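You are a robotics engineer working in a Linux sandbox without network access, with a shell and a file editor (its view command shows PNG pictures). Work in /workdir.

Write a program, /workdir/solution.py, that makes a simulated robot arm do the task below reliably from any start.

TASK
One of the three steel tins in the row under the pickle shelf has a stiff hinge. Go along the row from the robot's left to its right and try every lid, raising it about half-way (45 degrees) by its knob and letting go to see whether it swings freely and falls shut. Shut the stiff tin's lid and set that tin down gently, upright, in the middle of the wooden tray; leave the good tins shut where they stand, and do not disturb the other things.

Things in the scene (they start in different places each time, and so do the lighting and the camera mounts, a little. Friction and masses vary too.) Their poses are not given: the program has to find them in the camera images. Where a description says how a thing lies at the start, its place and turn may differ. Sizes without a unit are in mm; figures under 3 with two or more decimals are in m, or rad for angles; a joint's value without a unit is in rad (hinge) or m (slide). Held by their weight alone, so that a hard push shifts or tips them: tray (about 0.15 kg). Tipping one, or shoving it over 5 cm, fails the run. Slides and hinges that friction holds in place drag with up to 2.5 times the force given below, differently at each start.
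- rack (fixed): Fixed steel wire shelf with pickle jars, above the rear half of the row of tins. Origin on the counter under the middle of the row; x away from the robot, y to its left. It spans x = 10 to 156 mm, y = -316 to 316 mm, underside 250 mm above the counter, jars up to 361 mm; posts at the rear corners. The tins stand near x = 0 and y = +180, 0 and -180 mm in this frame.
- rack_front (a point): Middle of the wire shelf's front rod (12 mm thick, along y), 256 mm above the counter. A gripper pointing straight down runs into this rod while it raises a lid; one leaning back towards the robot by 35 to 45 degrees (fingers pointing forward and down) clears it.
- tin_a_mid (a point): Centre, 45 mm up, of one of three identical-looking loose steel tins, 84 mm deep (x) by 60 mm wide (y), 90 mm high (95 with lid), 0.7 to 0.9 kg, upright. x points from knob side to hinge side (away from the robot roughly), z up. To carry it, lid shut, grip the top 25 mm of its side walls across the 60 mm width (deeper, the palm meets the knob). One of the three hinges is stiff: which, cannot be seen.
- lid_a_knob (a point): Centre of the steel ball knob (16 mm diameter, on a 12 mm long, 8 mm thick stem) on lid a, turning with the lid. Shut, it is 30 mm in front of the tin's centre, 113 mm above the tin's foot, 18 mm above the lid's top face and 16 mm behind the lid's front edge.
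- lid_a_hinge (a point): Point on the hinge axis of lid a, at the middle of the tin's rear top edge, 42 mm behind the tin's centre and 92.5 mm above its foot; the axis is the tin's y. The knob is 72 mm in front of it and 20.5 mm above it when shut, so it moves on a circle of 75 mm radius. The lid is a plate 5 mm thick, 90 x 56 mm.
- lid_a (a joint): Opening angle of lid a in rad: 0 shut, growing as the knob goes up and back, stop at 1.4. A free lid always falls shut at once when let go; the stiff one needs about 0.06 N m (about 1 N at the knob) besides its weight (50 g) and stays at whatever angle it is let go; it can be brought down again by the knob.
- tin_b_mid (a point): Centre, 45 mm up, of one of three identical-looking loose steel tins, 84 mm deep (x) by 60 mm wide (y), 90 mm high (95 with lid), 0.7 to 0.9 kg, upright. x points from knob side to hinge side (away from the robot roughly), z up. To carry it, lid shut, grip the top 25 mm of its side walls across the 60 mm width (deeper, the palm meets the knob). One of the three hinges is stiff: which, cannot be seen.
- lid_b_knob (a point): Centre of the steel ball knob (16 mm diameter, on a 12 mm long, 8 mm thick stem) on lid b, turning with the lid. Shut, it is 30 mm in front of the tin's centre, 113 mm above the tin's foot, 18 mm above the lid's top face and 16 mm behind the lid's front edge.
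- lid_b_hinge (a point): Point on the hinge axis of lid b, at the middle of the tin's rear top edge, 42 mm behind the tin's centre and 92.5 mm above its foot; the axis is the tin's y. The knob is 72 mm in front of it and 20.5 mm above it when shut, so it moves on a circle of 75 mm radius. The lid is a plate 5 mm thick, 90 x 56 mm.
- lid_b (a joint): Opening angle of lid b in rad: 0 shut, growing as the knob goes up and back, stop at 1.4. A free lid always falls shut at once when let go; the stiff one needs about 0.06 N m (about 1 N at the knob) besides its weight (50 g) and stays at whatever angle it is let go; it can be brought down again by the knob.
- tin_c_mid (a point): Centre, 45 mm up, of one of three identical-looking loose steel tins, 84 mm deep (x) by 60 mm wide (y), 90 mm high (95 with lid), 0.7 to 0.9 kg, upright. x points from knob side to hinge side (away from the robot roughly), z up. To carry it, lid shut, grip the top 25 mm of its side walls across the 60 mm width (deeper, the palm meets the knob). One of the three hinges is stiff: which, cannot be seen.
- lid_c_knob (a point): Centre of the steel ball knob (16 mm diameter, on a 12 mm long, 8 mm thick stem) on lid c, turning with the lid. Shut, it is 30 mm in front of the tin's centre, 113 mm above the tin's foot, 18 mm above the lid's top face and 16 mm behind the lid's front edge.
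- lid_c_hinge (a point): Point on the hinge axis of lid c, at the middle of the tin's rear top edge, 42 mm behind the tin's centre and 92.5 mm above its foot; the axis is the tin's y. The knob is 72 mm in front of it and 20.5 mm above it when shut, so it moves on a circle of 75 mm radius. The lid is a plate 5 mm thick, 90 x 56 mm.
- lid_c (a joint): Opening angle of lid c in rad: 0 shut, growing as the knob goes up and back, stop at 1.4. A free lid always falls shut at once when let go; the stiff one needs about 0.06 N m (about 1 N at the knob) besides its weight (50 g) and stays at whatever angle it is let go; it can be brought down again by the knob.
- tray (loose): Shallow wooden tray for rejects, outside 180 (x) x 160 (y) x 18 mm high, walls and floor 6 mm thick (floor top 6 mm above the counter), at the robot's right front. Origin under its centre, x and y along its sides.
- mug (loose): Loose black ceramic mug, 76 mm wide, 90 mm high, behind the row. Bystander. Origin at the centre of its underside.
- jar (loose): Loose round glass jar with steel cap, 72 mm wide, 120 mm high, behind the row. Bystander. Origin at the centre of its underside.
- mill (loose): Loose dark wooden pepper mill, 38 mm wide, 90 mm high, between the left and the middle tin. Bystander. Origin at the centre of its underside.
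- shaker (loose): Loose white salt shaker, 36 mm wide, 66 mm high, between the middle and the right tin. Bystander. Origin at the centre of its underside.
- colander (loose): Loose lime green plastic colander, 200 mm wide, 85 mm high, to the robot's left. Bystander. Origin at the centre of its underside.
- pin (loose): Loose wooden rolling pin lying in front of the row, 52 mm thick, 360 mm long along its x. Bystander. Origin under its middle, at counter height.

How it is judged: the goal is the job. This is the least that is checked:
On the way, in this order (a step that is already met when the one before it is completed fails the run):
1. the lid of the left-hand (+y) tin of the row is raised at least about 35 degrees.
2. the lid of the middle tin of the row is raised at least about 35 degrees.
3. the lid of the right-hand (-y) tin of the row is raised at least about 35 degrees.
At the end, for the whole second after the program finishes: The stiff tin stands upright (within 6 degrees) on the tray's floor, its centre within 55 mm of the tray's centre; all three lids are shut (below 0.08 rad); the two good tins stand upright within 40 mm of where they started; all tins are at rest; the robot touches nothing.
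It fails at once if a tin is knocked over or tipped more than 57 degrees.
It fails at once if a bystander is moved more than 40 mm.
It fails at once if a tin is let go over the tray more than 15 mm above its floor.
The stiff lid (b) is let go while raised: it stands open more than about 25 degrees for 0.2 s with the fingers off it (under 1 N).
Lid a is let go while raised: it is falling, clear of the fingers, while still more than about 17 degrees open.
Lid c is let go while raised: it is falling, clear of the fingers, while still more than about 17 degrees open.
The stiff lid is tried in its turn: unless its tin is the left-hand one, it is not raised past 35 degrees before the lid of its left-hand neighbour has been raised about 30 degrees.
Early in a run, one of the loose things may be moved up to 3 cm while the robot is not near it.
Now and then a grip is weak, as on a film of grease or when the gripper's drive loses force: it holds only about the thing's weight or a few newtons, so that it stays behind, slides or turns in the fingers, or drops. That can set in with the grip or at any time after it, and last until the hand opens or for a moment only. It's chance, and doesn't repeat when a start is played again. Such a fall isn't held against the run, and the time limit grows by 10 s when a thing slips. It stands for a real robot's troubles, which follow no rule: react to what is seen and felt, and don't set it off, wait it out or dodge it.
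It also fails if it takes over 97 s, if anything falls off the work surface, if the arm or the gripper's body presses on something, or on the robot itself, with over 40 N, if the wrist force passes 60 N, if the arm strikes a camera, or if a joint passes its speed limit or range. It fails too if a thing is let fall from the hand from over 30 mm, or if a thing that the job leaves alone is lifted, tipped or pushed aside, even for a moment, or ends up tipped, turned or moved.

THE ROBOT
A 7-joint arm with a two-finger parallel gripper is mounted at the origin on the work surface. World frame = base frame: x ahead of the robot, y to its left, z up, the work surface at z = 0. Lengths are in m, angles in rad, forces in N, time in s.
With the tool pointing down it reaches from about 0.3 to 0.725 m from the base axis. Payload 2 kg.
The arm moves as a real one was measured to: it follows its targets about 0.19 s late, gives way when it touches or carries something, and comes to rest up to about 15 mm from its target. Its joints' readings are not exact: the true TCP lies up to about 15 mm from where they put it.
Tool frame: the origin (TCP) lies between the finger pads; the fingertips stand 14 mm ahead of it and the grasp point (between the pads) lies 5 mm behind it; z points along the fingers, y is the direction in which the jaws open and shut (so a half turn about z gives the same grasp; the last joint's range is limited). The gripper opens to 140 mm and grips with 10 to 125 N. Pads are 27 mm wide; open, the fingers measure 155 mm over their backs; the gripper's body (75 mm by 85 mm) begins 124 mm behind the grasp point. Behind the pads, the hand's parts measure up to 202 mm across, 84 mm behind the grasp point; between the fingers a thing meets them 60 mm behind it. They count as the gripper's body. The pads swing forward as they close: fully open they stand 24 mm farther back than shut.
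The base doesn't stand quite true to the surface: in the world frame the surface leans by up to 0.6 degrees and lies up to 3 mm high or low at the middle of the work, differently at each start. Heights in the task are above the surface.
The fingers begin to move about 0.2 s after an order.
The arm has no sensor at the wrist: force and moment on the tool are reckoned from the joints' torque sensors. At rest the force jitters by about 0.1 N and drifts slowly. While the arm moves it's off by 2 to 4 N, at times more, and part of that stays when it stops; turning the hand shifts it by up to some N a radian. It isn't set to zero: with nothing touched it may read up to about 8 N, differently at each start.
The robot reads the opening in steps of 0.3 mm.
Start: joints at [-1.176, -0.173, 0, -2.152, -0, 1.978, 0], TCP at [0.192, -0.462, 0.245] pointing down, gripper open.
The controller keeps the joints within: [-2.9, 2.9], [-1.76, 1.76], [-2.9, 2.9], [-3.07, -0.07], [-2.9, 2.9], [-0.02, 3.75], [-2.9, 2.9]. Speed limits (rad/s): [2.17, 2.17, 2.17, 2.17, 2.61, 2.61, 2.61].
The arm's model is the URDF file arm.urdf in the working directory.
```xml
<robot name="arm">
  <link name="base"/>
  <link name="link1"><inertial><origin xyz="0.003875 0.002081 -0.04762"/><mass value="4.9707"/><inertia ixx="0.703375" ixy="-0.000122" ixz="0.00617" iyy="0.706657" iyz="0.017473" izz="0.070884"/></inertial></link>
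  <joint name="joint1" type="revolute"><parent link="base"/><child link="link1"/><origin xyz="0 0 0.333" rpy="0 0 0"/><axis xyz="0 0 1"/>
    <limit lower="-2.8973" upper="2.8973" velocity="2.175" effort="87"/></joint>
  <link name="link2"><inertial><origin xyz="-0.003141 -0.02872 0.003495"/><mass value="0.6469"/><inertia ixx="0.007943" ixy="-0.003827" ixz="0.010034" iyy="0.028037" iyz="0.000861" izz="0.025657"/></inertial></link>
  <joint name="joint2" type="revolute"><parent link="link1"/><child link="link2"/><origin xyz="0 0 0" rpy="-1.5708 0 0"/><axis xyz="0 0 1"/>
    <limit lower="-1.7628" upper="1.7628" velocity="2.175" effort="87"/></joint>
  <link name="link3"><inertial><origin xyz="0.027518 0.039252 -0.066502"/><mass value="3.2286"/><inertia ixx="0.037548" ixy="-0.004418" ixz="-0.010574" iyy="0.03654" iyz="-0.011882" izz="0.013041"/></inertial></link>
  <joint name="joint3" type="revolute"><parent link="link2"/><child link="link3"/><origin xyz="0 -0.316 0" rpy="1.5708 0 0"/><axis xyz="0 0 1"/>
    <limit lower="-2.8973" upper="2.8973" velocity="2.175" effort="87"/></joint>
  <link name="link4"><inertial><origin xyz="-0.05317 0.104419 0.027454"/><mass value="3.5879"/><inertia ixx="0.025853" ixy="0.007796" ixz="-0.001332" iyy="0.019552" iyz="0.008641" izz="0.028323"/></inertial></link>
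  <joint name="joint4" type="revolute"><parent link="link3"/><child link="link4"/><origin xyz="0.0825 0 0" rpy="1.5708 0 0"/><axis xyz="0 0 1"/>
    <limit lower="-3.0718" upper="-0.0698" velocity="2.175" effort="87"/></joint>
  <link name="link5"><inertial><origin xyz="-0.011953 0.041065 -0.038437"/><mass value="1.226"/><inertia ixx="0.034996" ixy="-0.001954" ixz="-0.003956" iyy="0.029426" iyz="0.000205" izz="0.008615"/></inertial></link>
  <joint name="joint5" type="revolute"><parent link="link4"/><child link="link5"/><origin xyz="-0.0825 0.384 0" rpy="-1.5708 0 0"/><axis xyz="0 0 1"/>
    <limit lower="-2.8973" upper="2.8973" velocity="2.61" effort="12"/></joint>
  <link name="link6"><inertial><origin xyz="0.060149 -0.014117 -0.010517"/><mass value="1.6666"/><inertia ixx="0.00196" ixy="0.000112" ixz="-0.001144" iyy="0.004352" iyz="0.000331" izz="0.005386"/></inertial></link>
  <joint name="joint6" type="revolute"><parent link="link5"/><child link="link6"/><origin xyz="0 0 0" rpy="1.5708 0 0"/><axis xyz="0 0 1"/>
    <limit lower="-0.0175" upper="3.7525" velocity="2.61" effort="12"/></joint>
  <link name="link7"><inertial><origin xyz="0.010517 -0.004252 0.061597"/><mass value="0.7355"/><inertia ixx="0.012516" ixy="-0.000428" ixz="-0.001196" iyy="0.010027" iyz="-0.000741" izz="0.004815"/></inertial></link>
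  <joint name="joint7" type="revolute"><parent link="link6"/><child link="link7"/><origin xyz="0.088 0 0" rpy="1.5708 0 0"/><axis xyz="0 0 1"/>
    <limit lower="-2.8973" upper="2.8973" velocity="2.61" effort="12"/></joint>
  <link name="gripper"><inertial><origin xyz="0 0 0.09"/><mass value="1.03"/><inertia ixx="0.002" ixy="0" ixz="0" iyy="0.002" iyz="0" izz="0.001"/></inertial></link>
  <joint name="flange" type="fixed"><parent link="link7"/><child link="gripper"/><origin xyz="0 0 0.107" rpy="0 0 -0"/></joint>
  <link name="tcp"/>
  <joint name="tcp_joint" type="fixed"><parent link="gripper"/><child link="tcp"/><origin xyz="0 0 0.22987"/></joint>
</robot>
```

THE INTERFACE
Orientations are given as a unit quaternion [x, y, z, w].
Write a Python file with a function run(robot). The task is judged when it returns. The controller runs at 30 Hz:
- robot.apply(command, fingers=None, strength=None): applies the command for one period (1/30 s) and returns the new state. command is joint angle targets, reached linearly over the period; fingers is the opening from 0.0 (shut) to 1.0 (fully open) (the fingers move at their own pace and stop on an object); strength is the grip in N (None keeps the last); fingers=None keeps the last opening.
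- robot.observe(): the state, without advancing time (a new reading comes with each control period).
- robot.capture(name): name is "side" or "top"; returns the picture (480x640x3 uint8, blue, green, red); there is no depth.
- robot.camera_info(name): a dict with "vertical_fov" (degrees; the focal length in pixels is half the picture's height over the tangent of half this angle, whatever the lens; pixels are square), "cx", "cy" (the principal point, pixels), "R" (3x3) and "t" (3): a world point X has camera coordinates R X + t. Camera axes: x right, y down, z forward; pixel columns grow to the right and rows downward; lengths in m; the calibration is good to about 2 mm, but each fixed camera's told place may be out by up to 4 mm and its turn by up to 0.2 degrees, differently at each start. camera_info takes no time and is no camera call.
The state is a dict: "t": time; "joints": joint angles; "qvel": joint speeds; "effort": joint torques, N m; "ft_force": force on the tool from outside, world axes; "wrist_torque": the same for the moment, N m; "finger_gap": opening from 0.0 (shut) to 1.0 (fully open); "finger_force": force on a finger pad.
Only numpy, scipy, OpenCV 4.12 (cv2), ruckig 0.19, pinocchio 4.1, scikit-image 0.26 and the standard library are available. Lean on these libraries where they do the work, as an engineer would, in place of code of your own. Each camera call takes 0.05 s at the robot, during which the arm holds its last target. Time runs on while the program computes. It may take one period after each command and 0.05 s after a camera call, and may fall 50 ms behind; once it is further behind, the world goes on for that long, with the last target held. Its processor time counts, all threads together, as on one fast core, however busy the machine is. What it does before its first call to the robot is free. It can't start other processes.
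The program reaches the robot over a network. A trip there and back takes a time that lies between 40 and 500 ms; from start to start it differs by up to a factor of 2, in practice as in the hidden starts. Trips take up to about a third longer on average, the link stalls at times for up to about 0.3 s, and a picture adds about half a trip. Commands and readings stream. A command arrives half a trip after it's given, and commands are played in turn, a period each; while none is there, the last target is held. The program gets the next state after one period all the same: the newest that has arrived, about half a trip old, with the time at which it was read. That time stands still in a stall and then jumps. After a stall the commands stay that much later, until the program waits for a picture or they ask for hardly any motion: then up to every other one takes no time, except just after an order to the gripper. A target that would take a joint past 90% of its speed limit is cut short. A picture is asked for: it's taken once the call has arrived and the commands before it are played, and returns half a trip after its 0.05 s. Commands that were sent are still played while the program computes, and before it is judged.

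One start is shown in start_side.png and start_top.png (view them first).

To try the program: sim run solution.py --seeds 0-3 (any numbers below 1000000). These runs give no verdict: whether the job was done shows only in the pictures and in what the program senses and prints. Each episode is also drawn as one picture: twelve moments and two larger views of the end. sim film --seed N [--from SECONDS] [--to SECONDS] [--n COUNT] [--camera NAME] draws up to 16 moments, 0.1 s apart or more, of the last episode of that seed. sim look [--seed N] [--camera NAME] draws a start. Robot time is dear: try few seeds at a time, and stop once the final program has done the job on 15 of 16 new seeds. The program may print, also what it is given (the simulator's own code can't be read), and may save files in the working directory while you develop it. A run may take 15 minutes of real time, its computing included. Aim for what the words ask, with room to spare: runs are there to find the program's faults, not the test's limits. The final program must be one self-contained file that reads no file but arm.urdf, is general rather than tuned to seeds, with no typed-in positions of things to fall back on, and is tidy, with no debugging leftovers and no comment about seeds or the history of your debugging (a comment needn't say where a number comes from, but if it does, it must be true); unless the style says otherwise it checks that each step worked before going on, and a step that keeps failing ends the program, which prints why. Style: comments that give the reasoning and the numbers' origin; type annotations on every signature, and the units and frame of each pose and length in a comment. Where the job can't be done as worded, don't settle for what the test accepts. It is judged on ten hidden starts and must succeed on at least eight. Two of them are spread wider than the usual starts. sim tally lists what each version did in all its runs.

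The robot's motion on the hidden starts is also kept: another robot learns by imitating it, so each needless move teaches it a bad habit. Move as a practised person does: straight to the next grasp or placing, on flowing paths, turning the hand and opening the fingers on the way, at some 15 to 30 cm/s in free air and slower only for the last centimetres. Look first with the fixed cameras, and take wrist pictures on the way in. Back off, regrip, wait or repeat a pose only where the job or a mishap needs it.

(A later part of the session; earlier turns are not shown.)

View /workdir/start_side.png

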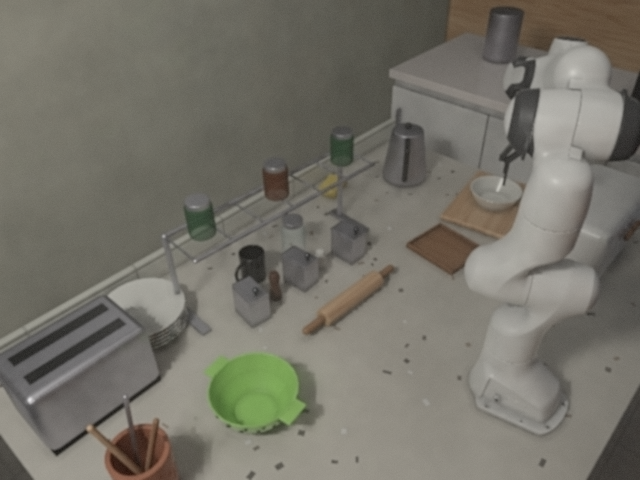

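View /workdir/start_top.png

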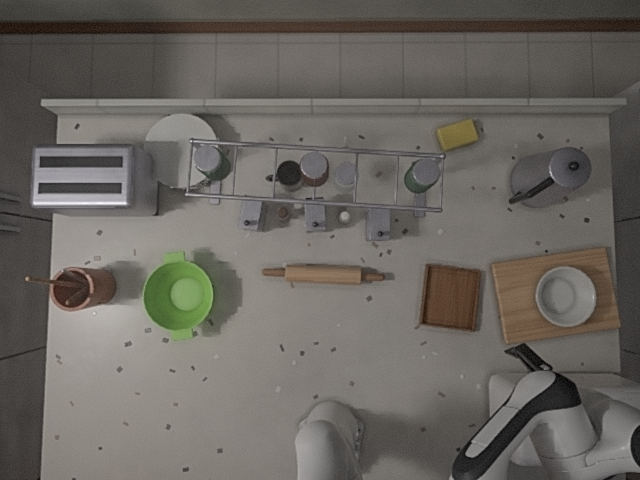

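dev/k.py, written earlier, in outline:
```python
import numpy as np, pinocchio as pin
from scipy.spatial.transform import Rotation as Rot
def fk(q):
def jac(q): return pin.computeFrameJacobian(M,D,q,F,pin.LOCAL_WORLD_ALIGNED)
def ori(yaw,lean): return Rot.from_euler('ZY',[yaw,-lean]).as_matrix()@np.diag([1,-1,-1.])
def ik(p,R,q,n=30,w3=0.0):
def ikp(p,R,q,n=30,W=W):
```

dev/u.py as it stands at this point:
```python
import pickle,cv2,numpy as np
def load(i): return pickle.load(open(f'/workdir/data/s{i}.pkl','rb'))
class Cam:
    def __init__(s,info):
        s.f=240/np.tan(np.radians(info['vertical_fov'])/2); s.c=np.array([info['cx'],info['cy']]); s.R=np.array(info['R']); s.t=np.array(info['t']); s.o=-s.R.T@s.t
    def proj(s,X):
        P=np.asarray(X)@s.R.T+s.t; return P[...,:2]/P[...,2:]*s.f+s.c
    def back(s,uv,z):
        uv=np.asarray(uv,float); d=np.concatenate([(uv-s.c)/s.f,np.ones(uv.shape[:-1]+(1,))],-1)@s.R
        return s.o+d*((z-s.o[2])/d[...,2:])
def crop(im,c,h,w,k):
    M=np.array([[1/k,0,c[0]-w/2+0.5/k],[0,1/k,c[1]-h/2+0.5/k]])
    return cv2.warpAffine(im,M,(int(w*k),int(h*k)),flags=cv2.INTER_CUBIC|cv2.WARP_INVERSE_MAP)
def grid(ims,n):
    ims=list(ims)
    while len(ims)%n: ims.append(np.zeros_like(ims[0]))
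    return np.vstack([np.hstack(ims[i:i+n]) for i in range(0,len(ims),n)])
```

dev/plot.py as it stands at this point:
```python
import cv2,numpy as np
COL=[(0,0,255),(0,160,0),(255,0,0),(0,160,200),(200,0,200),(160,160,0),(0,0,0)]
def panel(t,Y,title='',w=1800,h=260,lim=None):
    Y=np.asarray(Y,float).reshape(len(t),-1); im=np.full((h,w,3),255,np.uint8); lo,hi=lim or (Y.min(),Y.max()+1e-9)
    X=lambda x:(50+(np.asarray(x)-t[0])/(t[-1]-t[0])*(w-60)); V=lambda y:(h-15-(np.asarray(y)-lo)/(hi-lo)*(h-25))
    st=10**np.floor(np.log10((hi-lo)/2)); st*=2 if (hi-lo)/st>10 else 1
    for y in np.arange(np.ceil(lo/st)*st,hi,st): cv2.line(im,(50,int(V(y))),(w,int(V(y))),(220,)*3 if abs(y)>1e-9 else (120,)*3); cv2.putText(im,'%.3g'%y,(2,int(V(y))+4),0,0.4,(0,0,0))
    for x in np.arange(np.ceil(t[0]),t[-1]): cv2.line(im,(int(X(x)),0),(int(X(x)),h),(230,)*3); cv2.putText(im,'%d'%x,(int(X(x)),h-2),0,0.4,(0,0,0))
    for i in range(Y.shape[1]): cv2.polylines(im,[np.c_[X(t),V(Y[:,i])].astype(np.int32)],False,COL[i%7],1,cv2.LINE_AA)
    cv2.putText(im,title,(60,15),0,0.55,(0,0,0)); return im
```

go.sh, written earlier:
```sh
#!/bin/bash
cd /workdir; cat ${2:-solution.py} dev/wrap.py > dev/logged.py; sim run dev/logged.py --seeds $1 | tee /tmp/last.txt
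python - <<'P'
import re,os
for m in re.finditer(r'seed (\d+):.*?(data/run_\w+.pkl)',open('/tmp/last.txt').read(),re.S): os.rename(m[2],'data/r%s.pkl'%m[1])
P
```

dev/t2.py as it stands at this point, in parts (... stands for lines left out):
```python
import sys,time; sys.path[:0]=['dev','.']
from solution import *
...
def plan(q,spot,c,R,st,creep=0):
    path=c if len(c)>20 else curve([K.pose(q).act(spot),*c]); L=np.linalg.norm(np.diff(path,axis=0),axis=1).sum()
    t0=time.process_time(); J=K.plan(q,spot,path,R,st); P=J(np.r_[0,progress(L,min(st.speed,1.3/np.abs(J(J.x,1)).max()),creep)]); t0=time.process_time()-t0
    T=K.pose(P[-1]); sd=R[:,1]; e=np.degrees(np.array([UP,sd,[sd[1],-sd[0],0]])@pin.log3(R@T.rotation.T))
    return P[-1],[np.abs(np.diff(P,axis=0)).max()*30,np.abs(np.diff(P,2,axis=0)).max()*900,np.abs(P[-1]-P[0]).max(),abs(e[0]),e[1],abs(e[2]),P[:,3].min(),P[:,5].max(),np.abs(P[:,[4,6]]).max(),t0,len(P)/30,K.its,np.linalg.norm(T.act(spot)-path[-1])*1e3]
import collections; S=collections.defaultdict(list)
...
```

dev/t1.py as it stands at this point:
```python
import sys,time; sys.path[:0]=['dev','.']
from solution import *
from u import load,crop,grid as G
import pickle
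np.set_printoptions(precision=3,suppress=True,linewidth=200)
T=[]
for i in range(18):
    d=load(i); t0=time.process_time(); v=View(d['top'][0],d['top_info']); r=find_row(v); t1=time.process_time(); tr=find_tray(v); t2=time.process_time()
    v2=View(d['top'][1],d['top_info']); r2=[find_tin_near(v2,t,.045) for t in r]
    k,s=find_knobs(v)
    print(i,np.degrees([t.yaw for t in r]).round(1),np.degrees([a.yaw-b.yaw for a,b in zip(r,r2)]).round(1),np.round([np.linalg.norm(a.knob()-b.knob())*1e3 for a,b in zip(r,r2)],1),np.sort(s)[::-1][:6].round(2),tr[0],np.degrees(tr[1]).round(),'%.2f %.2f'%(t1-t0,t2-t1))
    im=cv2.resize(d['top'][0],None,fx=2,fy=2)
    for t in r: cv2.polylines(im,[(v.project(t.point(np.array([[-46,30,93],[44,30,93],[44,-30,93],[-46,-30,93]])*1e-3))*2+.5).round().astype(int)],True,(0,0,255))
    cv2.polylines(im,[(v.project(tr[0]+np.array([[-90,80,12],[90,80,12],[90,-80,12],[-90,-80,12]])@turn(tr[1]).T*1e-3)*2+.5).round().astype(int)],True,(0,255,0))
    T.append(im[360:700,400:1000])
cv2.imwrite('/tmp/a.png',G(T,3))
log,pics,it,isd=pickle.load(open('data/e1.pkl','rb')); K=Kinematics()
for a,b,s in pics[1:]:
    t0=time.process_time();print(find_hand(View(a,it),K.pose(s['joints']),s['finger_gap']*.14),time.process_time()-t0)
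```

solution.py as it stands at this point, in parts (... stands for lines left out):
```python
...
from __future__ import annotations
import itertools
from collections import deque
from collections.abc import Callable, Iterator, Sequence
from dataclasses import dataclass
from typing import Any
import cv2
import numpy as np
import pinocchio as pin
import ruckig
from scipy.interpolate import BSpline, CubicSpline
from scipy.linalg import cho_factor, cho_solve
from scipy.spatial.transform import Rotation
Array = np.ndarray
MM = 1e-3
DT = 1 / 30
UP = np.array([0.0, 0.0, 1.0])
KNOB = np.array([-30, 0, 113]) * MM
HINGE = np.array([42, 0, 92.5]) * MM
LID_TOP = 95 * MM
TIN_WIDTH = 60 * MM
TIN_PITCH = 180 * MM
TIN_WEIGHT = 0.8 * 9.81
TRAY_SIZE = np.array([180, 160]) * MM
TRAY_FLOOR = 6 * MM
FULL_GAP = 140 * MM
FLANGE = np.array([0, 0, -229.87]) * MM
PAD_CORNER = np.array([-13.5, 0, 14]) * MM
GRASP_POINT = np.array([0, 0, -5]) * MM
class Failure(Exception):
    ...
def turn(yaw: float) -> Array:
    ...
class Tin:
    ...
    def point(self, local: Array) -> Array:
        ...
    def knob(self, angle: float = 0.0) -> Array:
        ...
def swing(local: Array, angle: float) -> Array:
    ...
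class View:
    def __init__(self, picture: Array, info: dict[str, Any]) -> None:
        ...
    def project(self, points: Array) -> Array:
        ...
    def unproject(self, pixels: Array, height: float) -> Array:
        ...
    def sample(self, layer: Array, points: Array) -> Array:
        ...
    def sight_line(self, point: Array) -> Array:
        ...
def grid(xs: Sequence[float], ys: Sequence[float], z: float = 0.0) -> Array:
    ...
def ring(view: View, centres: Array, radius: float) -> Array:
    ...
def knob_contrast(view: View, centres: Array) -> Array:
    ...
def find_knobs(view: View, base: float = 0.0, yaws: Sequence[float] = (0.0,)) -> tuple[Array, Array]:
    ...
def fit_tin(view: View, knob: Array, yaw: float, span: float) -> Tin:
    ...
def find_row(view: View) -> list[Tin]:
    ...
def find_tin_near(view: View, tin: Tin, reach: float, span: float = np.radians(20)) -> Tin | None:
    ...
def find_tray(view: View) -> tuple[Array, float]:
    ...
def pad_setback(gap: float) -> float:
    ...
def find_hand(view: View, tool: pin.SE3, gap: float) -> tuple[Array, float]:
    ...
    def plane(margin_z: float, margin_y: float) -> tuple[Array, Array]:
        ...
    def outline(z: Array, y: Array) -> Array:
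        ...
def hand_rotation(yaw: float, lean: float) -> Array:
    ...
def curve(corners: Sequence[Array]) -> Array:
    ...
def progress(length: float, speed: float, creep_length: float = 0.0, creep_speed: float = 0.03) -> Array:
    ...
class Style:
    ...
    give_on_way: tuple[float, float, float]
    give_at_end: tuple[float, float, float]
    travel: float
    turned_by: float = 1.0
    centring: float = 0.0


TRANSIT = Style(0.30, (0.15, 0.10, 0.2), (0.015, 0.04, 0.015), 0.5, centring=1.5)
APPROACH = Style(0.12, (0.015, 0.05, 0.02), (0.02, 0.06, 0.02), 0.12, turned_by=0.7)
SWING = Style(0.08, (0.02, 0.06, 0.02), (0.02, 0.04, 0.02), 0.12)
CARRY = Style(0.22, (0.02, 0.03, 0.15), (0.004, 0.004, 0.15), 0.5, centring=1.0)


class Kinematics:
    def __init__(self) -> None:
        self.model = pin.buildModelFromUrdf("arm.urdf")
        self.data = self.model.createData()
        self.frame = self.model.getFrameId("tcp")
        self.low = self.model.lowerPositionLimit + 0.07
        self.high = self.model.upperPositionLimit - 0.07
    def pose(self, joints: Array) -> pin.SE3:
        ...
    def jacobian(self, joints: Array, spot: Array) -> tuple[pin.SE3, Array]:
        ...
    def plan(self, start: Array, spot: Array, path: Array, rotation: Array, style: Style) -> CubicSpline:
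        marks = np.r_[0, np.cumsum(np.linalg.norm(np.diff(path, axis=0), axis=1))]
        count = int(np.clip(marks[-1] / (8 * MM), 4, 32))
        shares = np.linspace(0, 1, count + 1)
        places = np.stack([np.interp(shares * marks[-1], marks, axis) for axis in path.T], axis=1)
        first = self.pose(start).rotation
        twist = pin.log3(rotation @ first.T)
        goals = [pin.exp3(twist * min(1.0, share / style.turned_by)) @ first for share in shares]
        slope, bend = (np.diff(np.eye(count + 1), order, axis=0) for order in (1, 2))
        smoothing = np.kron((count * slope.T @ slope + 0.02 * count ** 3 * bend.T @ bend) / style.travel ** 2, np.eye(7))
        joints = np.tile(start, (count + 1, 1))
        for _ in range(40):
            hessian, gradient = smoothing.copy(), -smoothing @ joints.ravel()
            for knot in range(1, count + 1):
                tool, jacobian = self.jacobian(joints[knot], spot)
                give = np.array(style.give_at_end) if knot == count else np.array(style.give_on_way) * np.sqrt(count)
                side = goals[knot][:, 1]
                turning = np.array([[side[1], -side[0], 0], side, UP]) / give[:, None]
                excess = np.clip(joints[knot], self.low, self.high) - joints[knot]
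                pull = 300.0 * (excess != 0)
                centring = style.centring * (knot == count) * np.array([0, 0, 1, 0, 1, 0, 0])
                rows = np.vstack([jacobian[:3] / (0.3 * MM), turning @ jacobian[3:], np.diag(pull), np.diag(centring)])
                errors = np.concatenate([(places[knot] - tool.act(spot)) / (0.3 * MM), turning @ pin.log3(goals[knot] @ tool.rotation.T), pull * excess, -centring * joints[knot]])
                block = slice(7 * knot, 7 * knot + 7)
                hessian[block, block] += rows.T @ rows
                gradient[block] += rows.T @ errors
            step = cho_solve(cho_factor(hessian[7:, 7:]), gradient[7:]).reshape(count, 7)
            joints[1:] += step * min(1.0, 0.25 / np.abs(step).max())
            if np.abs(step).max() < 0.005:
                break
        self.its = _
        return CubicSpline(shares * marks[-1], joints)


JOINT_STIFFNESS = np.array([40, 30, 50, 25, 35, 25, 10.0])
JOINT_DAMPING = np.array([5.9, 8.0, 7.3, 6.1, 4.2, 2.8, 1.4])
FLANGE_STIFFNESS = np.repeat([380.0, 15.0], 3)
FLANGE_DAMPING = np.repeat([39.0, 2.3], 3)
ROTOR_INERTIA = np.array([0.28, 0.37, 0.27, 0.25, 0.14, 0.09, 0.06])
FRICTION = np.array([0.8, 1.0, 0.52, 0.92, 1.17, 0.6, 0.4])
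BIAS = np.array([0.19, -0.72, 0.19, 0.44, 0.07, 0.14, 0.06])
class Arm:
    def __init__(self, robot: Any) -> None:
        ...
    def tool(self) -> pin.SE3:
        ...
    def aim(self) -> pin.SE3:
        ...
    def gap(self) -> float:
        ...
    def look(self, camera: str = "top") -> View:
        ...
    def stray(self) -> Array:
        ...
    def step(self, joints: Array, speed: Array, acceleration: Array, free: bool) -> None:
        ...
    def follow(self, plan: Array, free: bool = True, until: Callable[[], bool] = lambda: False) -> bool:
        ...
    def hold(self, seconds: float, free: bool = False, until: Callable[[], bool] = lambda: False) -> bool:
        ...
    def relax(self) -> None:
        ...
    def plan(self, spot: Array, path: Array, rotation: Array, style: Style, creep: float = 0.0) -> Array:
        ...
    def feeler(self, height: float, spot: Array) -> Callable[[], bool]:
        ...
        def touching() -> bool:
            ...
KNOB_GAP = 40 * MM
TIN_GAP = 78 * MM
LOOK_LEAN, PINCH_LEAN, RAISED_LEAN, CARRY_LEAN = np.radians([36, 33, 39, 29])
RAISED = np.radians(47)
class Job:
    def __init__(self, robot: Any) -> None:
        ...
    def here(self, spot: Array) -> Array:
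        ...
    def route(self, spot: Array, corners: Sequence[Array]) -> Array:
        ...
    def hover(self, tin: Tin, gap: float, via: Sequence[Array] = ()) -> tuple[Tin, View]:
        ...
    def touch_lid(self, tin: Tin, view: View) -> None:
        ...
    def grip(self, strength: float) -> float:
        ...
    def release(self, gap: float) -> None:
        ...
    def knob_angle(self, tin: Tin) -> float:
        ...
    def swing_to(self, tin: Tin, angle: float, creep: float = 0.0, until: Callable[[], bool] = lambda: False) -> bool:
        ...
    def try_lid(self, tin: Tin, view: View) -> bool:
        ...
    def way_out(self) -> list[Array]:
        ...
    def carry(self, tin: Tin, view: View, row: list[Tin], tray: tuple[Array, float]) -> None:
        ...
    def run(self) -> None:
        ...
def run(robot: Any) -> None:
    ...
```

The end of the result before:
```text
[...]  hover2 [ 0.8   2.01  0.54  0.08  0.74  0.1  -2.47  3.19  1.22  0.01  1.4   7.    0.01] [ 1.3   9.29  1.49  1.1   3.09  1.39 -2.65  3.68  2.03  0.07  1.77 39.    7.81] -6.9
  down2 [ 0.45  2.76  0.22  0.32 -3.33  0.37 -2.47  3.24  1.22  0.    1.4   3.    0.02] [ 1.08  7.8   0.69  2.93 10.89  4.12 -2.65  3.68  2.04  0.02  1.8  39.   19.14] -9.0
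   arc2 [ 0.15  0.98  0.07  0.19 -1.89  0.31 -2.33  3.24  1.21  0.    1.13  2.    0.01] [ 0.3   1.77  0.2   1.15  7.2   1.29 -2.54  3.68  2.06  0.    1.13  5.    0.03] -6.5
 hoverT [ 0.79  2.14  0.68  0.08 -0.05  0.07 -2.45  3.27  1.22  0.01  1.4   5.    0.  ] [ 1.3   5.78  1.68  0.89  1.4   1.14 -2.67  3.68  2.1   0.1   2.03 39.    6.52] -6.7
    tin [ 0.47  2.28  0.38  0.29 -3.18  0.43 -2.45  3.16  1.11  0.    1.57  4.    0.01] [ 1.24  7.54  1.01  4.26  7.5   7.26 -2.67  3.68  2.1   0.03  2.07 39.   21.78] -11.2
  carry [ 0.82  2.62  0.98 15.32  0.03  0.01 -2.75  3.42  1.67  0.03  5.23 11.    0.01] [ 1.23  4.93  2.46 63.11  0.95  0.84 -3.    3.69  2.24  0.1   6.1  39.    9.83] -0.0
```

```bash
cd /workdir; python - <<'E'
s=open('solution.py').read()
s=s.replace("np.array([0, 0, 1, 0, 1, 0, 0])","CEN")
s=s.replace("for _ in range(40):\n            hessian, gradient = smoothing.copy(), -smoothing @ joints.ravel()","step, damping = np.zeros((count, 7)), 0.0\n        for _ in range(40):\n            hessian, gradient = smoothing + damping * np.eye(len(smoothing)), -smoothing @ joints.ravel()")
s=s.replace("            step = cho_solve(cho_factor(hessian[7:, 7:]), gradient[7:]).reshape(count, 7)\n","            last, step = step, cho_solve(cho_factor(hessian[7:, 7:]), gradient[7:]).reshape(count, 7)\n            if np.vdot(last, step) < 0:\n                damping = 2 * damping + 1 / style.travel ** 2 / count\n")
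s=s.replace("class Kinematics:","CEN=np.array([0,0,1,0,1,0,0])\nclass Kinematics:")
s=s.replace("(0.015, 0.05, 0.02), (0.02, 0.06, 0.02), 0.12, turned","(0.015, 0.06, 0.015), (0.008, 0.06, 0.008), 0.15, turned").replace("(0.004, 0.004, 0.15)","(0.004, 0.004, 0.05)")
open('solution.py','w').write(s)
t=open('dev/t2.py').read()
t=t.replace("np.abs(P[-1]-P[0]).max()","np.abs(P[-1]-P[0])[[0,2,4,6]].max()").replace("x0,x1=map","import solution; solution.CEN=np.array([0,0,float(sys.argv[3]),0,float(sys.argv[4]),0,0])\nx0,x1=map").replace("range(50)","range(70)")
open('dev/t2.py','w').write(t)
E
export OMP_NUM_THREADS=1; python dev/t2.py 0.46 0.70 1 1 >/tmp/1 & python dev/t2.py 0.46 0.70 4 0.3 >/tmp/2 & python dev/t2.py 0.46 0.70 10 0 >/tmp/3; wait; cat /tmp/1 /tmp/2 /tmp/3
```

```text
        vmax amax dq yawerr leanerr rollerr q4 q6 q57 cpu T
 hover0 [ 0.84  2.04  1.26  0.07  2.08  0.11 -2.7   2.93  0.68  0.08  3.33 28.    0.03] [ 1.05  2.67  1.73  1.22  5.93  1.48 -3.    3.43  1.16  0.13  3.63 39.    0.57] -6.5
  down0 [ 0.69  3.35  0.35  0.04  0.37  0.07 -2.62  3.02  0.7   0.    1.4   4.    0.02] [ 1.3   6.31  0.78  0.2   7.76  0.36 -3.    3.5   1.23  0.01  1.43 10.    0.07] -8.8
   arc0 [ 0.21  1.35  0.06  0.05  0.28  0.09 -2.53  3.05  0.7   0.    1.13  2.    0.01] [ 0.39  2.5   0.14  0.76  5.81  0.92 -2.95  3.5   1.23  0.01  1.13  3.    0.04] -6.4
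 hover1 [ 1.21  3.57  0.94  0.19  0.65  0.23 -2.86  3.14  0.89  0.02  1.5   8.    0.01] [ 1.3   5.63  1.59  0.63  9.95  0.81 -3.    3.53  1.23  0.07  2.   34.    0.03] -6.2
  down1 [ 0.61  3.21  0.12  0.05  2.21  0.07 -2.86  3.17  0.75  0.    1.4   5.    0.01] [ 1.29  6.67  0.88  0.49  6.18  0.87 -3.    3.53  1.3   0.01  1.6  17.    0.28] -6.7
   arc1 [ 0.15  0.98  0.04  0.25  1.73  0.26 -2.67  3.18  0.72  0.    1.13  2.    0.01] [ 0.52  3.5   0.12  0.74  4.47  1.03 -2.94  3.52  1.36  0.    1.13  4.    0.09] -5.0
 hover2 [ 1.09  2.42  0.74  0.11  1.3   0.16 -2.77  3.2   1.04  0.02  1.43  7.    0.  ] [ 1.3   4.91  1.59  0.56  7.16  0.74 -3.    3.68  2.    0.05  1.8  19.    0.02] -6.7
  down2 [ 0.52  2.75  0.09  0.03  1.95  0.04 -2.76  3.1   1.04  0.    1.4   4.    0.01] [ 1.27  8.04  0.93  0.32  7.24  0.53 -3.    3.68  2.03  0.01  1.67 11.    0.14] -7.5
   arc2 [ 0.16  1.    0.06  0.16  1.93  0.2  -2.58  3.11  1.07  0.    1.13  2.    0.01] [ 0.34  2.25  0.11  0.66  5.4   0.89 -2.92  3.68  2.05  0.01  1.13  3.    0.04] -6.0
 hoverT [ 0.99  2.38  0.72  0.12  0.27  0.15 -2.76  3.17  1.2   0.02  1.42  6.    0.01] [ 1.3   4.07  2.12  1.25  7.48  1.53 -3.    3.68  2.14  0.08  2.33 30.    0.02] -6.5
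    tin [ 0.61  2.95  0.22  0.07  0.1   0.09 -2.74  3.17  1.12  0.01  1.57  6.    0.02] [ 1.28  7.15  1.06  0.26  9.57  0.53 -3.    3.68  2.18  0.05  1.83 39.    0.21] -11.4
  carry [ 0.91  3.17  1.25  1.01  0.03  0.02 -2.85  3.21  1.74  0.04  5.27 11.    0.01] [ 1.3  11.89  3.59 38.78  0.71  0.67 -3.    3.69  2.83  0.1   9.2  39.    0.37] -0.1
        vmax amax dq yawerr leanerr rollerr q4 q6 q57 cpu T
 hover0 [ 0.82  1.49  1.55  0.06  3.59  0.06 -2.72  2.83  1.2   0.07  3.33 24.5   0.01] [ 1.2   3.05  2.73  1.87  6.2   1.63 -3.    3.68  2.73  0.13  4.17 39.    0.15] -12.1
  down0 [ 0.37  2.12  0.08  0.01  2.46  0.01 -2.56  2.88  1.24  0.    1.4   2.    0.  ] [ 0.84  4.08  0.42  0.43  5.51  0.31 -3.    3.68  2.83  0.01  1.4   6.    0.02] -13.2
   arc0 [ 0.14  0.86  0.09  0.13  2.59  0.08 -2.44  2.88  1.29  0.    1.13  2.    0.01] [ 0.21  1.28  0.12  1.71  4.88  1.36 -2.9   3.68  2.83  0.01  1.13  2.    0.02] -8.6
 hover1 [ 0.7   1.62  0.37  0.11 -0.57  0.13 -2.77  3.16  1.3   0.01  1.43  4.    0.  ] [ 1.3   6.7   1.51  0.49 13.6   0.97 -3.    3.68  2.83  0.06  2.57 32.    0.04] -5.9
  down1 [ 0.44  2.43  0.03  0.01 -0.11  0.01 -2.77  3.16  1.06  0.    1.4   2.    0.  ] [ 0.73  3.5   0.26  0.05  6.93  0.08 -3.    3.68  2.22  0.01  1.4   8.    0.01] -6.6
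   arc1 [ 0.15  0.93  0.02  0.08  0.9   0.09 -2.62  3.16  1.09  0.    1.13  2.    0.01] [ 0.28  1.67  0.13  0.41  5.18  0.48 -3.    3.68  2.23  0.    1.13  3.    0.02] -5.1
 hover2 [ 1.05  2.26  0.7   0.07 -2.5   0.11 -2.64  3.47  1.66  0.02  1.43  7.    0.01] [ 1.3   6.19  1.59  0.96 12.33  1.38 -3.    3.68  2.23  0.06  2.1  31.    0.03] -6.0
  down2 [ 0.35  2.19  0.05  0.01 -2.63  0.01 -2.59  3.47  1.66  0.    1.4   2.    0.  ] [ 0.68  3.38  0.22  0.06  6.44  0.1  -3.    3.68  2.11  0.01  1.4   9.    0.02] -7.0
   arc2 [ 0.14  0.88  0.03  0.05 -1.5   0.12 -2.46  3.43  1.63  0.    1.13  2.    0.01] [ 0.29  1.84  0.11  0.42  4.3   0.45 -3.    3.68  2.12  0.01  1.13  3.    0.02] -5.6
 hoverT [ 0.69  1.68  0.47  0.07 -1.21  0.09 -2.66  3.44  1.7   0.01  1.4   5.    0.  ] [ 1.3   4.73  1.88  0.96 11.37  1.01 -3.    3.68  2.12  0.07  2.13 26.    0.06] -7.7
    tin [ 0.42  2.05  0.07  0.01 -2.28  0.01 -2.62  3.17  1.49  0.    1.57  3.    0.01] [ 0.68  3.41  0.15  0.05  6.72  0.1  -3.    3.61  2.08  0.02  1.6  16.    0.02] -9.0
  carry [ 0.82  2.69  1.15  3.12  0.04  0.03 -2.71  3.68  2.17  0.04  5.12 14.    0.01] [ 2.13  8.94  3.66 33.4   0.59  0.24 -3.12  3.73  2.83  0.14 23.07 39.    0.18] -0.1
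        vmax amax dq yawerr leanerr rollerr q4 q6 q57 cpu T
 hover0 [ 0.9   1.53  1.72  0.05  3.16  0.07 -2.8   2.81  1.34  0.07  3.35 25.    0.01] [ 1.21  3.27  2.1   2.62  5.52  3.26 -3.    3.68  1.92  0.13  4.27 39.    0.04] -8.6
  down0 [ 0.38  2.07  0.07  0.    1.72  0.01 -2.55  2.88  1.37  0.    1.4   2.    0.  ] [ 0.54  2.87  0.12  0.14  5.38  0.18 -3.    3.68  2.02  0.    1.4   3.    0.01] -9.7
   arc0 [ 0.14  0.85  0.09  0.11  2.09  0.06 -2.42  2.88  1.41  0.    1.13  2.    0.01] [ 0.18  1.09  0.12  0.73  4.64  0.97 -2.88  3.68  2.06  0.    1.13  2.    0.01] -7.7
 hover1 [ 0.7   1.61  0.45  0.09 -1.49  0.1  -2.76  3.23  1.44  0.01  1.43  4.    0.  ] [ 1.3   3.39  1.02  0.57 14.47  1.15 -3.    3.68  2.19  0.06  1.5  25.    0.04] -5.9
  down1 [ 0.42  2.43  0.03  0.01 -0.87  0.01 -2.76  3.21  1.22  0.    1.4   2.    0.  ] [ 0.7   3.32  0.16  0.05  8.    0.06 -3.    3.57  2.19  0.01  1.4   9.    0.01] -6.5
   arc1 [ 0.15  0.93  0.02  0.05  0.13  0.06 -2.61  3.2   1.2   0.    1.13  2.    0.  ] [ 0.33  2.15  0.12  0.41  4.88  0.51 -3.    3.53  2.18  0.    1.13  3.    0.02] -5.1
 hover2 [ 0.9   1.97  0.61  0.06 -1.72  0.09 -2.65  3.44  1.73  0.01  1.42  6.    0.  ] [ 1.3   5.3   1.73  1.85 12.1   2.83 -3.    3.68  2.21  0.04  1.87 17.    0.04] -6.0
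  down2 [ 0.37  2.25  0.04  0.01 -1.8   0.01 -2.59  3.43  1.62  0.    1.4   2.    0.  ] [ 0.67  3.15  0.17  0.05  6.77  0.08 -3.    3.68  2.21  0.01  1.4   8.    0.01] -6.9
   arc2 [ 0.14  0.9   0.03  0.04 -0.68  0.09 -2.47  3.4   1.6   0.    1.13  2.    0.  ] [ 0.24  1.43  0.12  0.68  4.68  0.86 -3.    3.68  2.14  0.    1.13  3.    0.02] -5.6
 hoverT [ 0.74  1.75  0.51  0.07 -1.02  0.08 -2.66  3.43  1.73  0.01  1.4   5.    0.  ] [ 1.3   4.11  2.35  1.85 13.46  2.84 -3.    3.68  2.21  0.1   2.43 28.    0.09] -7.7
    tin [ 0.42  2.05  0.07  0.01 -2.4   0.01 -2.64  3.17  1.51  0.    1.57  3.    0.01] [ 0.66  3.34  0.14  0.06  8.06  0.12 -3.    3.68  2.21  0.02  1.6  16.    0.02] -9.0
  carry [ 0.83  2.69  1.18  4.56  0.05  0.04 -2.71  3.68  2.18  0.04  5.12 12.5   0.01] [ 1.2   8.88  3.82 53.31  0.61  0.26 -3.    3.69  2.83  0.12  5.93 39.    0.07] -0.1
```

```bash
cd /workdir; python - <<'E'
s=open('solution.py').read()
s=s.replace("        joints = np.tile(start, (count + 1, 1))\n","""        bent = np.array([np.arctan2(path[-1, 1], path[-1, 0]), start[1], 0, start[3], 0, 2.5, 0])
        joints = np.linspace(start, bent if style.centring else start, count + 1)
""")
open('solution.py','w').write(s)
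E
export OMP_NUM_THREADS=1; python dev/t2.py 0.46 0.70 4 0.6 >/tmp/1 & python dev/t2.py 0.46 0.70 6 0.3 >/tmp/2 & python dev/t2.py 0.46 0.70 10 1 >/tmp/3; wait; cat /tmp/1 /tmp/2 /tmp/3
```

```text
        vmax amax dq yawerr leanerr rollerr q4 q6 q57 cpu T
 hover0 [ 0.79  1.43  1.52  0.05  3.68  0.05 -2.7   2.81  1.22  0.02  3.33  7.    0.01] [ 0.95  2.53  1.75  0.21  6.24  0.3  -3.    3.06  1.58  0.04  3.63 14.    0.03] 2.3
  down0 [ 0.36  2.08  0.07  0.01  2.6   0.01 -2.54  2.86  1.25  0.    1.4   2.    0.  ] [ 0.53  2.81  0.17  0.05  5.51  0.08 -3.    3.06  1.61  0.01  1.4   6.    0.01] 0.3
   arc0 [ 0.13  0.84  0.09  0.13  2.65  0.08 -2.43  2.86  1.3   0.    1.13  2.    0.01] [ 0.18  1.15  0.11  0.42  4.92  0.51 -2.9   3.09  1.65  0.01  1.13  2.    0.02] 1.0
 hover1 [ 0.7   1.61  0.4   0.15  0.11  0.17 -2.77  3.09  1.3   0.02  1.43  7.    0.  ] [ 1.29  4.88  1.6   0.67 13.8   0.97 -3.    3.4   1.65  0.08  1.77 39.    0.04] -4.0
  down1 [ 0.43  2.42  0.03  0.01  0.46  0.01 -2.77  3.12  0.98  0.    1.4   2.    0.  ] [ 0.72  3.51  0.21  0.17  6.99  0.29 -3.    3.4   1.42  0.01  1.4   8.    0.02] -3.9
   arc1 [ 0.15  0.93  0.02  0.09  1.32  0.09 -2.62  3.14  0.99  0.    1.13  2.    0.01] [ 0.3   1.8   0.12  0.74  5.18  0.98 -3.    3.38  1.4   0.    1.13  3.    0.02] -2.8
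 hover2 [ 1.29  4.26  1.37  0.32  3.52  0.38 -2.79  3.15  1.05  0.02  1.65  8.    0.01] [ 1.3   6.13  2.11  0.86 12.41  1.15 -3.    3.4   1.52  0.08  2.13 39.    0.05] -3.9
  down2 [ 0.45  2.42  0.11  0.04  4.22  0.06 -2.79  3.04  0.7   0.    1.4   3.    0.01] [ 0.69  3.36  0.36  0.29  6.75  0.48 -3.    3.43  1.52  0.01  1.4   9.    0.03] -6.2
   arc2 [ 0.15  0.92  0.08  0.33  3.55  0.39 -2.58  3.08  0.74  0.    1.13  2.    0.01] [ 0.29  1.77  0.11  0.84  5.44  1.1  -3.    3.43  1.47  0.    1.13  4.    0.02] -3.8
 hoverT [ 1.    2.74  0.72  0.19  2.63  0.16 -2.75  3.12  1.08  0.02  1.42  7.    0.01] [ 1.3   5.27  2.51  0.77 11.63  1.02 -3.    3.39  1.51  0.07  2.53 39.    0.04] -4.0
    tin [ 0.45  2.18  0.06  0.01  1.37  0.02 -2.74  3.04  0.97  0.01  1.57  3.    0.01] [ 0.8   3.54  0.69  0.75  6.89  1.2  -3.    3.49  1.51  0.02  1.57 17.    0.04] -6.0
  carry [ 0.84  2.76  2.14  0.66  0.05  0.02 -2.84  3.04  1.7   0.03  5.1   9.    0.01] [ 1.28 11.93  3.33 27.4   0.83  0.12 -3.01  3.49  2.13  0.05  7.43 15.    0.18] 0.0
        vmax amax dq yawerr leanerr rollerr q4 q6 q57 cpu T
 hover0 [ 0.82  1.44  1.6   0.04  3.54  0.05 -2.7   2.81  1.25  0.02  3.33  7.    0.01] [ 1.    2.63  1.85  0.2   5.76  0.29 -3.    3.06  1.61  0.04  3.63 12.    0.03] 2.2
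  down0 [ 0.36  2.06  0.06  0.    2.25  0.01 -2.54  2.86  1.28  0.    1.4   2.    0.  ] [ 0.54  2.85  0.14  0.03  5.48  0.05 -3.    3.07  1.64  0.01  1.4   7.    0.01] 0.2
   arc0 [ 0.13  0.84  0.08  0.11  2.5   0.06 -2.43  2.86  1.32  0.    1.13  2.    0.01] [ 0.17  1.1   0.11  0.37  4.72  0.43 -2.89  3.1   1.67  0.    1.13  2.    0.01] 0.9
 hover1 [ 0.69  1.61  0.39  0.14 -0.11  0.15 -2.77  3.1   1.32  0.02  1.43  7.    0.  ] [ 1.3   4.99  1.64  1.11 14.39  1.49 -3.    3.36  1.67  0.03  1.8  15.    0.04] -3.3
  down1 [ 0.44  2.43  0.03  0.01  0.37  0.01 -2.77  3.12  1.02  0.    1.4   2.    0.  ] [ 0.72  3.47  0.26  0.24  7.89  0.39 -3.    3.36  1.43  0.01  1.4   8.    0.01] -2.3
   arc1 [ 0.15  0.93  0.02  0.07  1.27  0.08 -2.62  3.14  1.    0.    1.13  2.    0.01] [ 0.34  2.18  0.11  0.73  5.18  0.94 -3.    3.33  1.41  0.    1.13  4.    0.02] -1.2
 hover2 [ 1.29  4.82  1.53  0.29  4.07  0.36 -2.75  3.15  1.08  0.02  1.73  7.    0.01] [ 1.3   6.24  2.17  0.92 12.71  1.26 -3.    3.42  1.65  0.08  2.2  39.    0.04] -3.7
  down2 [ 0.43  2.35  0.09  0.03  4.21  0.04 -2.75  3.02  0.83  0.    1.4   3.    0.01] [ 0.68  3.16  0.19  0.17  6.74  0.28 -3.    3.42  1.65  0.01  1.4   8.    0.01] -3.5
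   arc2 [ 0.13  0.85  0.08  0.33  3.81  0.36 -2.58  3.06  0.89  0.    1.13  2.    0.01] [ 0.3   1.79  0.12  0.73  5.01  0.94 -3.    3.38  1.6   0.    1.13  3.    0.02] -2.4
 hoverT [ 1.25  2.79  0.93  0.19  3.01  0.16 -2.74  3.09  1.13  0.02  1.43  7.    0.01] [ 1.3   5.4   2.55  0.75 13.41  1.02 -3.    3.39  1.57  0.07  2.57 39.    0.04] -3.5
    tin [ 0.45  2.19  0.06  0.01  1.17  0.02 -2.73  3.05  1.04  0.    1.57  3.    0.01] [ 0.69  3.13  0.59  0.71  8.03  1.15 -3.    3.48  1.5   0.03  1.57 19.    0.04] -5.9
  carry [ 0.84  2.78  2.01  0.66  0.05  0.02 -2.85  3.05  1.72  0.03  5.1   8.    0.01] [ 1.28 11.87  3.27 26.93  0.87  0.1  -3.01  3.48  2.13  0.05  7.47 15.    0.19] 0.0
        vmax amax dq yawerr leanerr rollerr q4 q6 q57 cpu T
 hover0 [ 0.82  1.46  1.64  0.05  3.88  0.05 -2.7   2.79  1.25  0.02  3.33  7.    0.01] [ 1.01  2.6   1.9   0.22  5.63  0.33 -3.    3.06  1.62  0.04  3.63 10.    0.03] 2.5
  down0 [ 0.35  2.04  0.06  0.    2.31  0.01 -2.54  2.86  1.27  0.    1.4   2.    0.  ] [ 0.54  2.86  0.13  0.03  5.44  0.04 -3.    3.07  1.64  0.01  1.4   3.    0.01] 0.3
   arc0 [ 0.13  0.84  0.08  0.11  2.61  0.06 -2.43  2.86  1.32  0.    1.13  2.    0.01] [ 0.16  1.07  0.11  0.37  4.69  0.43 -2.88  3.11  1.68  0.    1.13  2.    0.01] 1.0
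 hover1 [ 0.77  1.7   0.53  0.15  0.78  0.17 -2.78  3.09  1.32  0.01  1.43  6.    0.  ] [ 1.3   5.05  1.64  0.88 14.47  1.2  -3.    3.35  1.68  0.03  1.83 12.    0.04] -3.1
  down1 [ 0.43  2.41  0.02  0.01  1.2   0.02 -2.78  3.11  0.79  0.    1.4   2.    0.  ] [ 0.7   3.37  0.16  0.14  8.    0.22 -3.    3.35  1.4   0.01  1.4   9.    0.01] -2.1
   arc1 [ 0.15  0.92  0.02  0.12  1.76  0.14 -2.63  3.14  0.78  0.    1.13  2.    0.01] [ 0.33  2.15  0.12  0.65  4.88  0.83 -3.    3.33  1.39  0.01  1.13  3.    0.02] -1.2
 hover2 [ 1.29  4.45  1.4   0.32  4.26  0.39 -2.74  3.15  0.96  0.02  1.67  7.    0.01] [ 1.3   6.12  2.12  0.75 12.79  0.98 -3.    3.34  1.41  0.05  2.17 29.    0.04] -3.4
  down2 [ 0.42  2.31  0.08  0.03  3.95  0.04 -2.74  3.02  0.83  0.    1.4   3.    0.01] [ 0.67  3.15  0.17  0.17  6.77  0.28 -3.    3.34  1.41  0.01  1.4  10.    0.02] -3.3
   arc2 [ 0.13  0.85  0.07  0.31  3.86  0.33 -2.58  3.05  0.88  0.    1.13  2.    0.01] [ 0.31  1.84  0.12  0.63  4.84  0.81 -3.    3.32  1.46  0.01  1.13  3.    0.02] -2.2
 hoverT [ 1.27  2.98  1.1   0.24  3.41  0.23 -2.74  3.08  1.06  0.02  1.55  7.    0.01] [ 1.3   5.38  2.56  0.9  13.48  1.21 -3.    3.34  1.49  0.07  2.57 37.    0.04] -3.6
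    tin [ 0.45  2.2   0.05  0.01  1.58  0.02 -2.73  3.05  0.86  0.    1.57  3.    0.01] [ 0.74  3.25  0.63  0.72  8.07  1.16 -3.    3.49  1.49  0.02  1.57 16.    0.04] -5.9
  carry [ 0.83  2.72  2.01  0.7   0.05  0.02 -2.84  3.05  1.7   0.03  5.1   8.    0.01] [ 1.17 11.88  3.25 25.6   0.95  0.11 -3.01  3.49  2.11  0.04  7.47 16.    0.21] 0.0
```

```bash
cd /workdir; sed -i 's/^CEN=.*/CEN=np.array([0,0,10,0,1,0,0])/; s/centring=1.5/centring=1.0/; /self.its = _/d' solution.py; sed -i 's/K.its/0/' dev/t2.py; dev/go.sh 0
cat > dev/pl.py <<'E'
import sys; sys.path.insert(0,'dev')
from k import *; from u import *; from plot import *
d=pickle.load(open('data/r%s.pkl'%sys.argv[1],'rb')); log=d['log']
t=np.array([l['t'] for l in log]); lo,hi=(map(float,sys.argv[2:4]) if len(sys.argv)>2 else (0,999))
g=lambda k:np.array([l[k] for l in log]); P=lambda Q:np.array([fk(x)[0] for x in Q])
pr=P(g('ref')); p=P(g('joints')); i=np.arange(len(t)); prd=np.array([np.interp(i-3.3,i,pr[:,j]) for j in range(3)]).T
m=(t>=lo)&(t<=hi); t=t[m]; H=200
cv2.imwrite('/tmp/a.png',np.vstack([panel(t,((p-prd)*1e3)[m],'p-ref',h=260,lim=(-12,12)),panel(t,(p[:,2]*1e3)[m],'z',h=H),panel(t,g('ft_force')[m],'f',h=260),panel(t,g('trim')[m],'trim',h=H),panel(t,np.c_[g('finger_gap')*140,g('finger_force')][m],'gap,force',h=H,lim=(0,100)),panel(t,np.linalg.norm(np.gradient(p,axis=0),axis=1)[m]*30,'speed',h=H,lim=(0,.4)),panel(t,g('joints')[m],'q',h=H)]))
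E
python dev/pl.py 0
```

View /tmp/a.png

```text
seed 0: ran (36.36 s, 0.31 s of it while the program computed)
  peaks (forces smoothed over 0.04 s; joint_speed as a share of its limit): {'wrist_N': 8.96, 'joint_speed': 0.37}
  printed:
    hover 3.7583 [-5.7 -0.8  0. ] 0.9296794533729553 [ 0.  -0.8  0. ] 2.8624992133171654e-14
    touch 5.1167 [-4.9  0.7 -7.5] [2.1 1.1 0. ]
    grip 5.5833 0.01419 12.029551305204222
    raised 6.8167 39.22881032769852 0.01419
    grip 8.3417 0.01419 11.97202792391181
    shut 9.675 0.35098016328869924 0.01419
    hover 12.0583 [1.6 0.2 0. ] 0.9039251804351807 [ 0.4 -0.3  0. ] -0.4999999999999721
    touch 13.5583 [-3.4  0.9 -6.6] [2.  0.8 0. ]
    grip 14.025 0.01419 11.945311907129508
    raised 15.2583 44.77544140245763 0.01419
    grip 16.85 0.0 0.0
    hover 18.5 [1.2 1.9 0. ] 0.8790527582168579 [-0.1 -0.3  0. ] -0.4999999999999721
    touch 20.0 [-2.2  2.9 -5.6] [ 2.2 -0.1  0. ]
    grip 20.4667 0.01419 12.086153542622924
    raised 21.7 44.56934796627436 0.01419
    grip 23.2917 0.0 0.0
    [True, False, False]
    hover 25.525 [0. 0. 0.] 0.9286885857582092 [ 3.8 -0.8  0. ] -3.999999999999977
    at tin [ 0.2 -0.2 -0.6]
    grip 27.7917 0.05808 75.1373946070089
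    placed True 32.6917 [ 0.6  0.4 12.1] 0.05808
    final (array([ 5.9, 16.5,  0. ]), np.float64(2.500000000000032)) [array([0., 0., 0.]), array([2. , 1.8, 0. ]), array([ 2.1, -1. ,  0. ])]
    data/run_39fa2f.pkl
seed 0 drawn, picture: /workdir/pics/film_20_0.png
1 run
```

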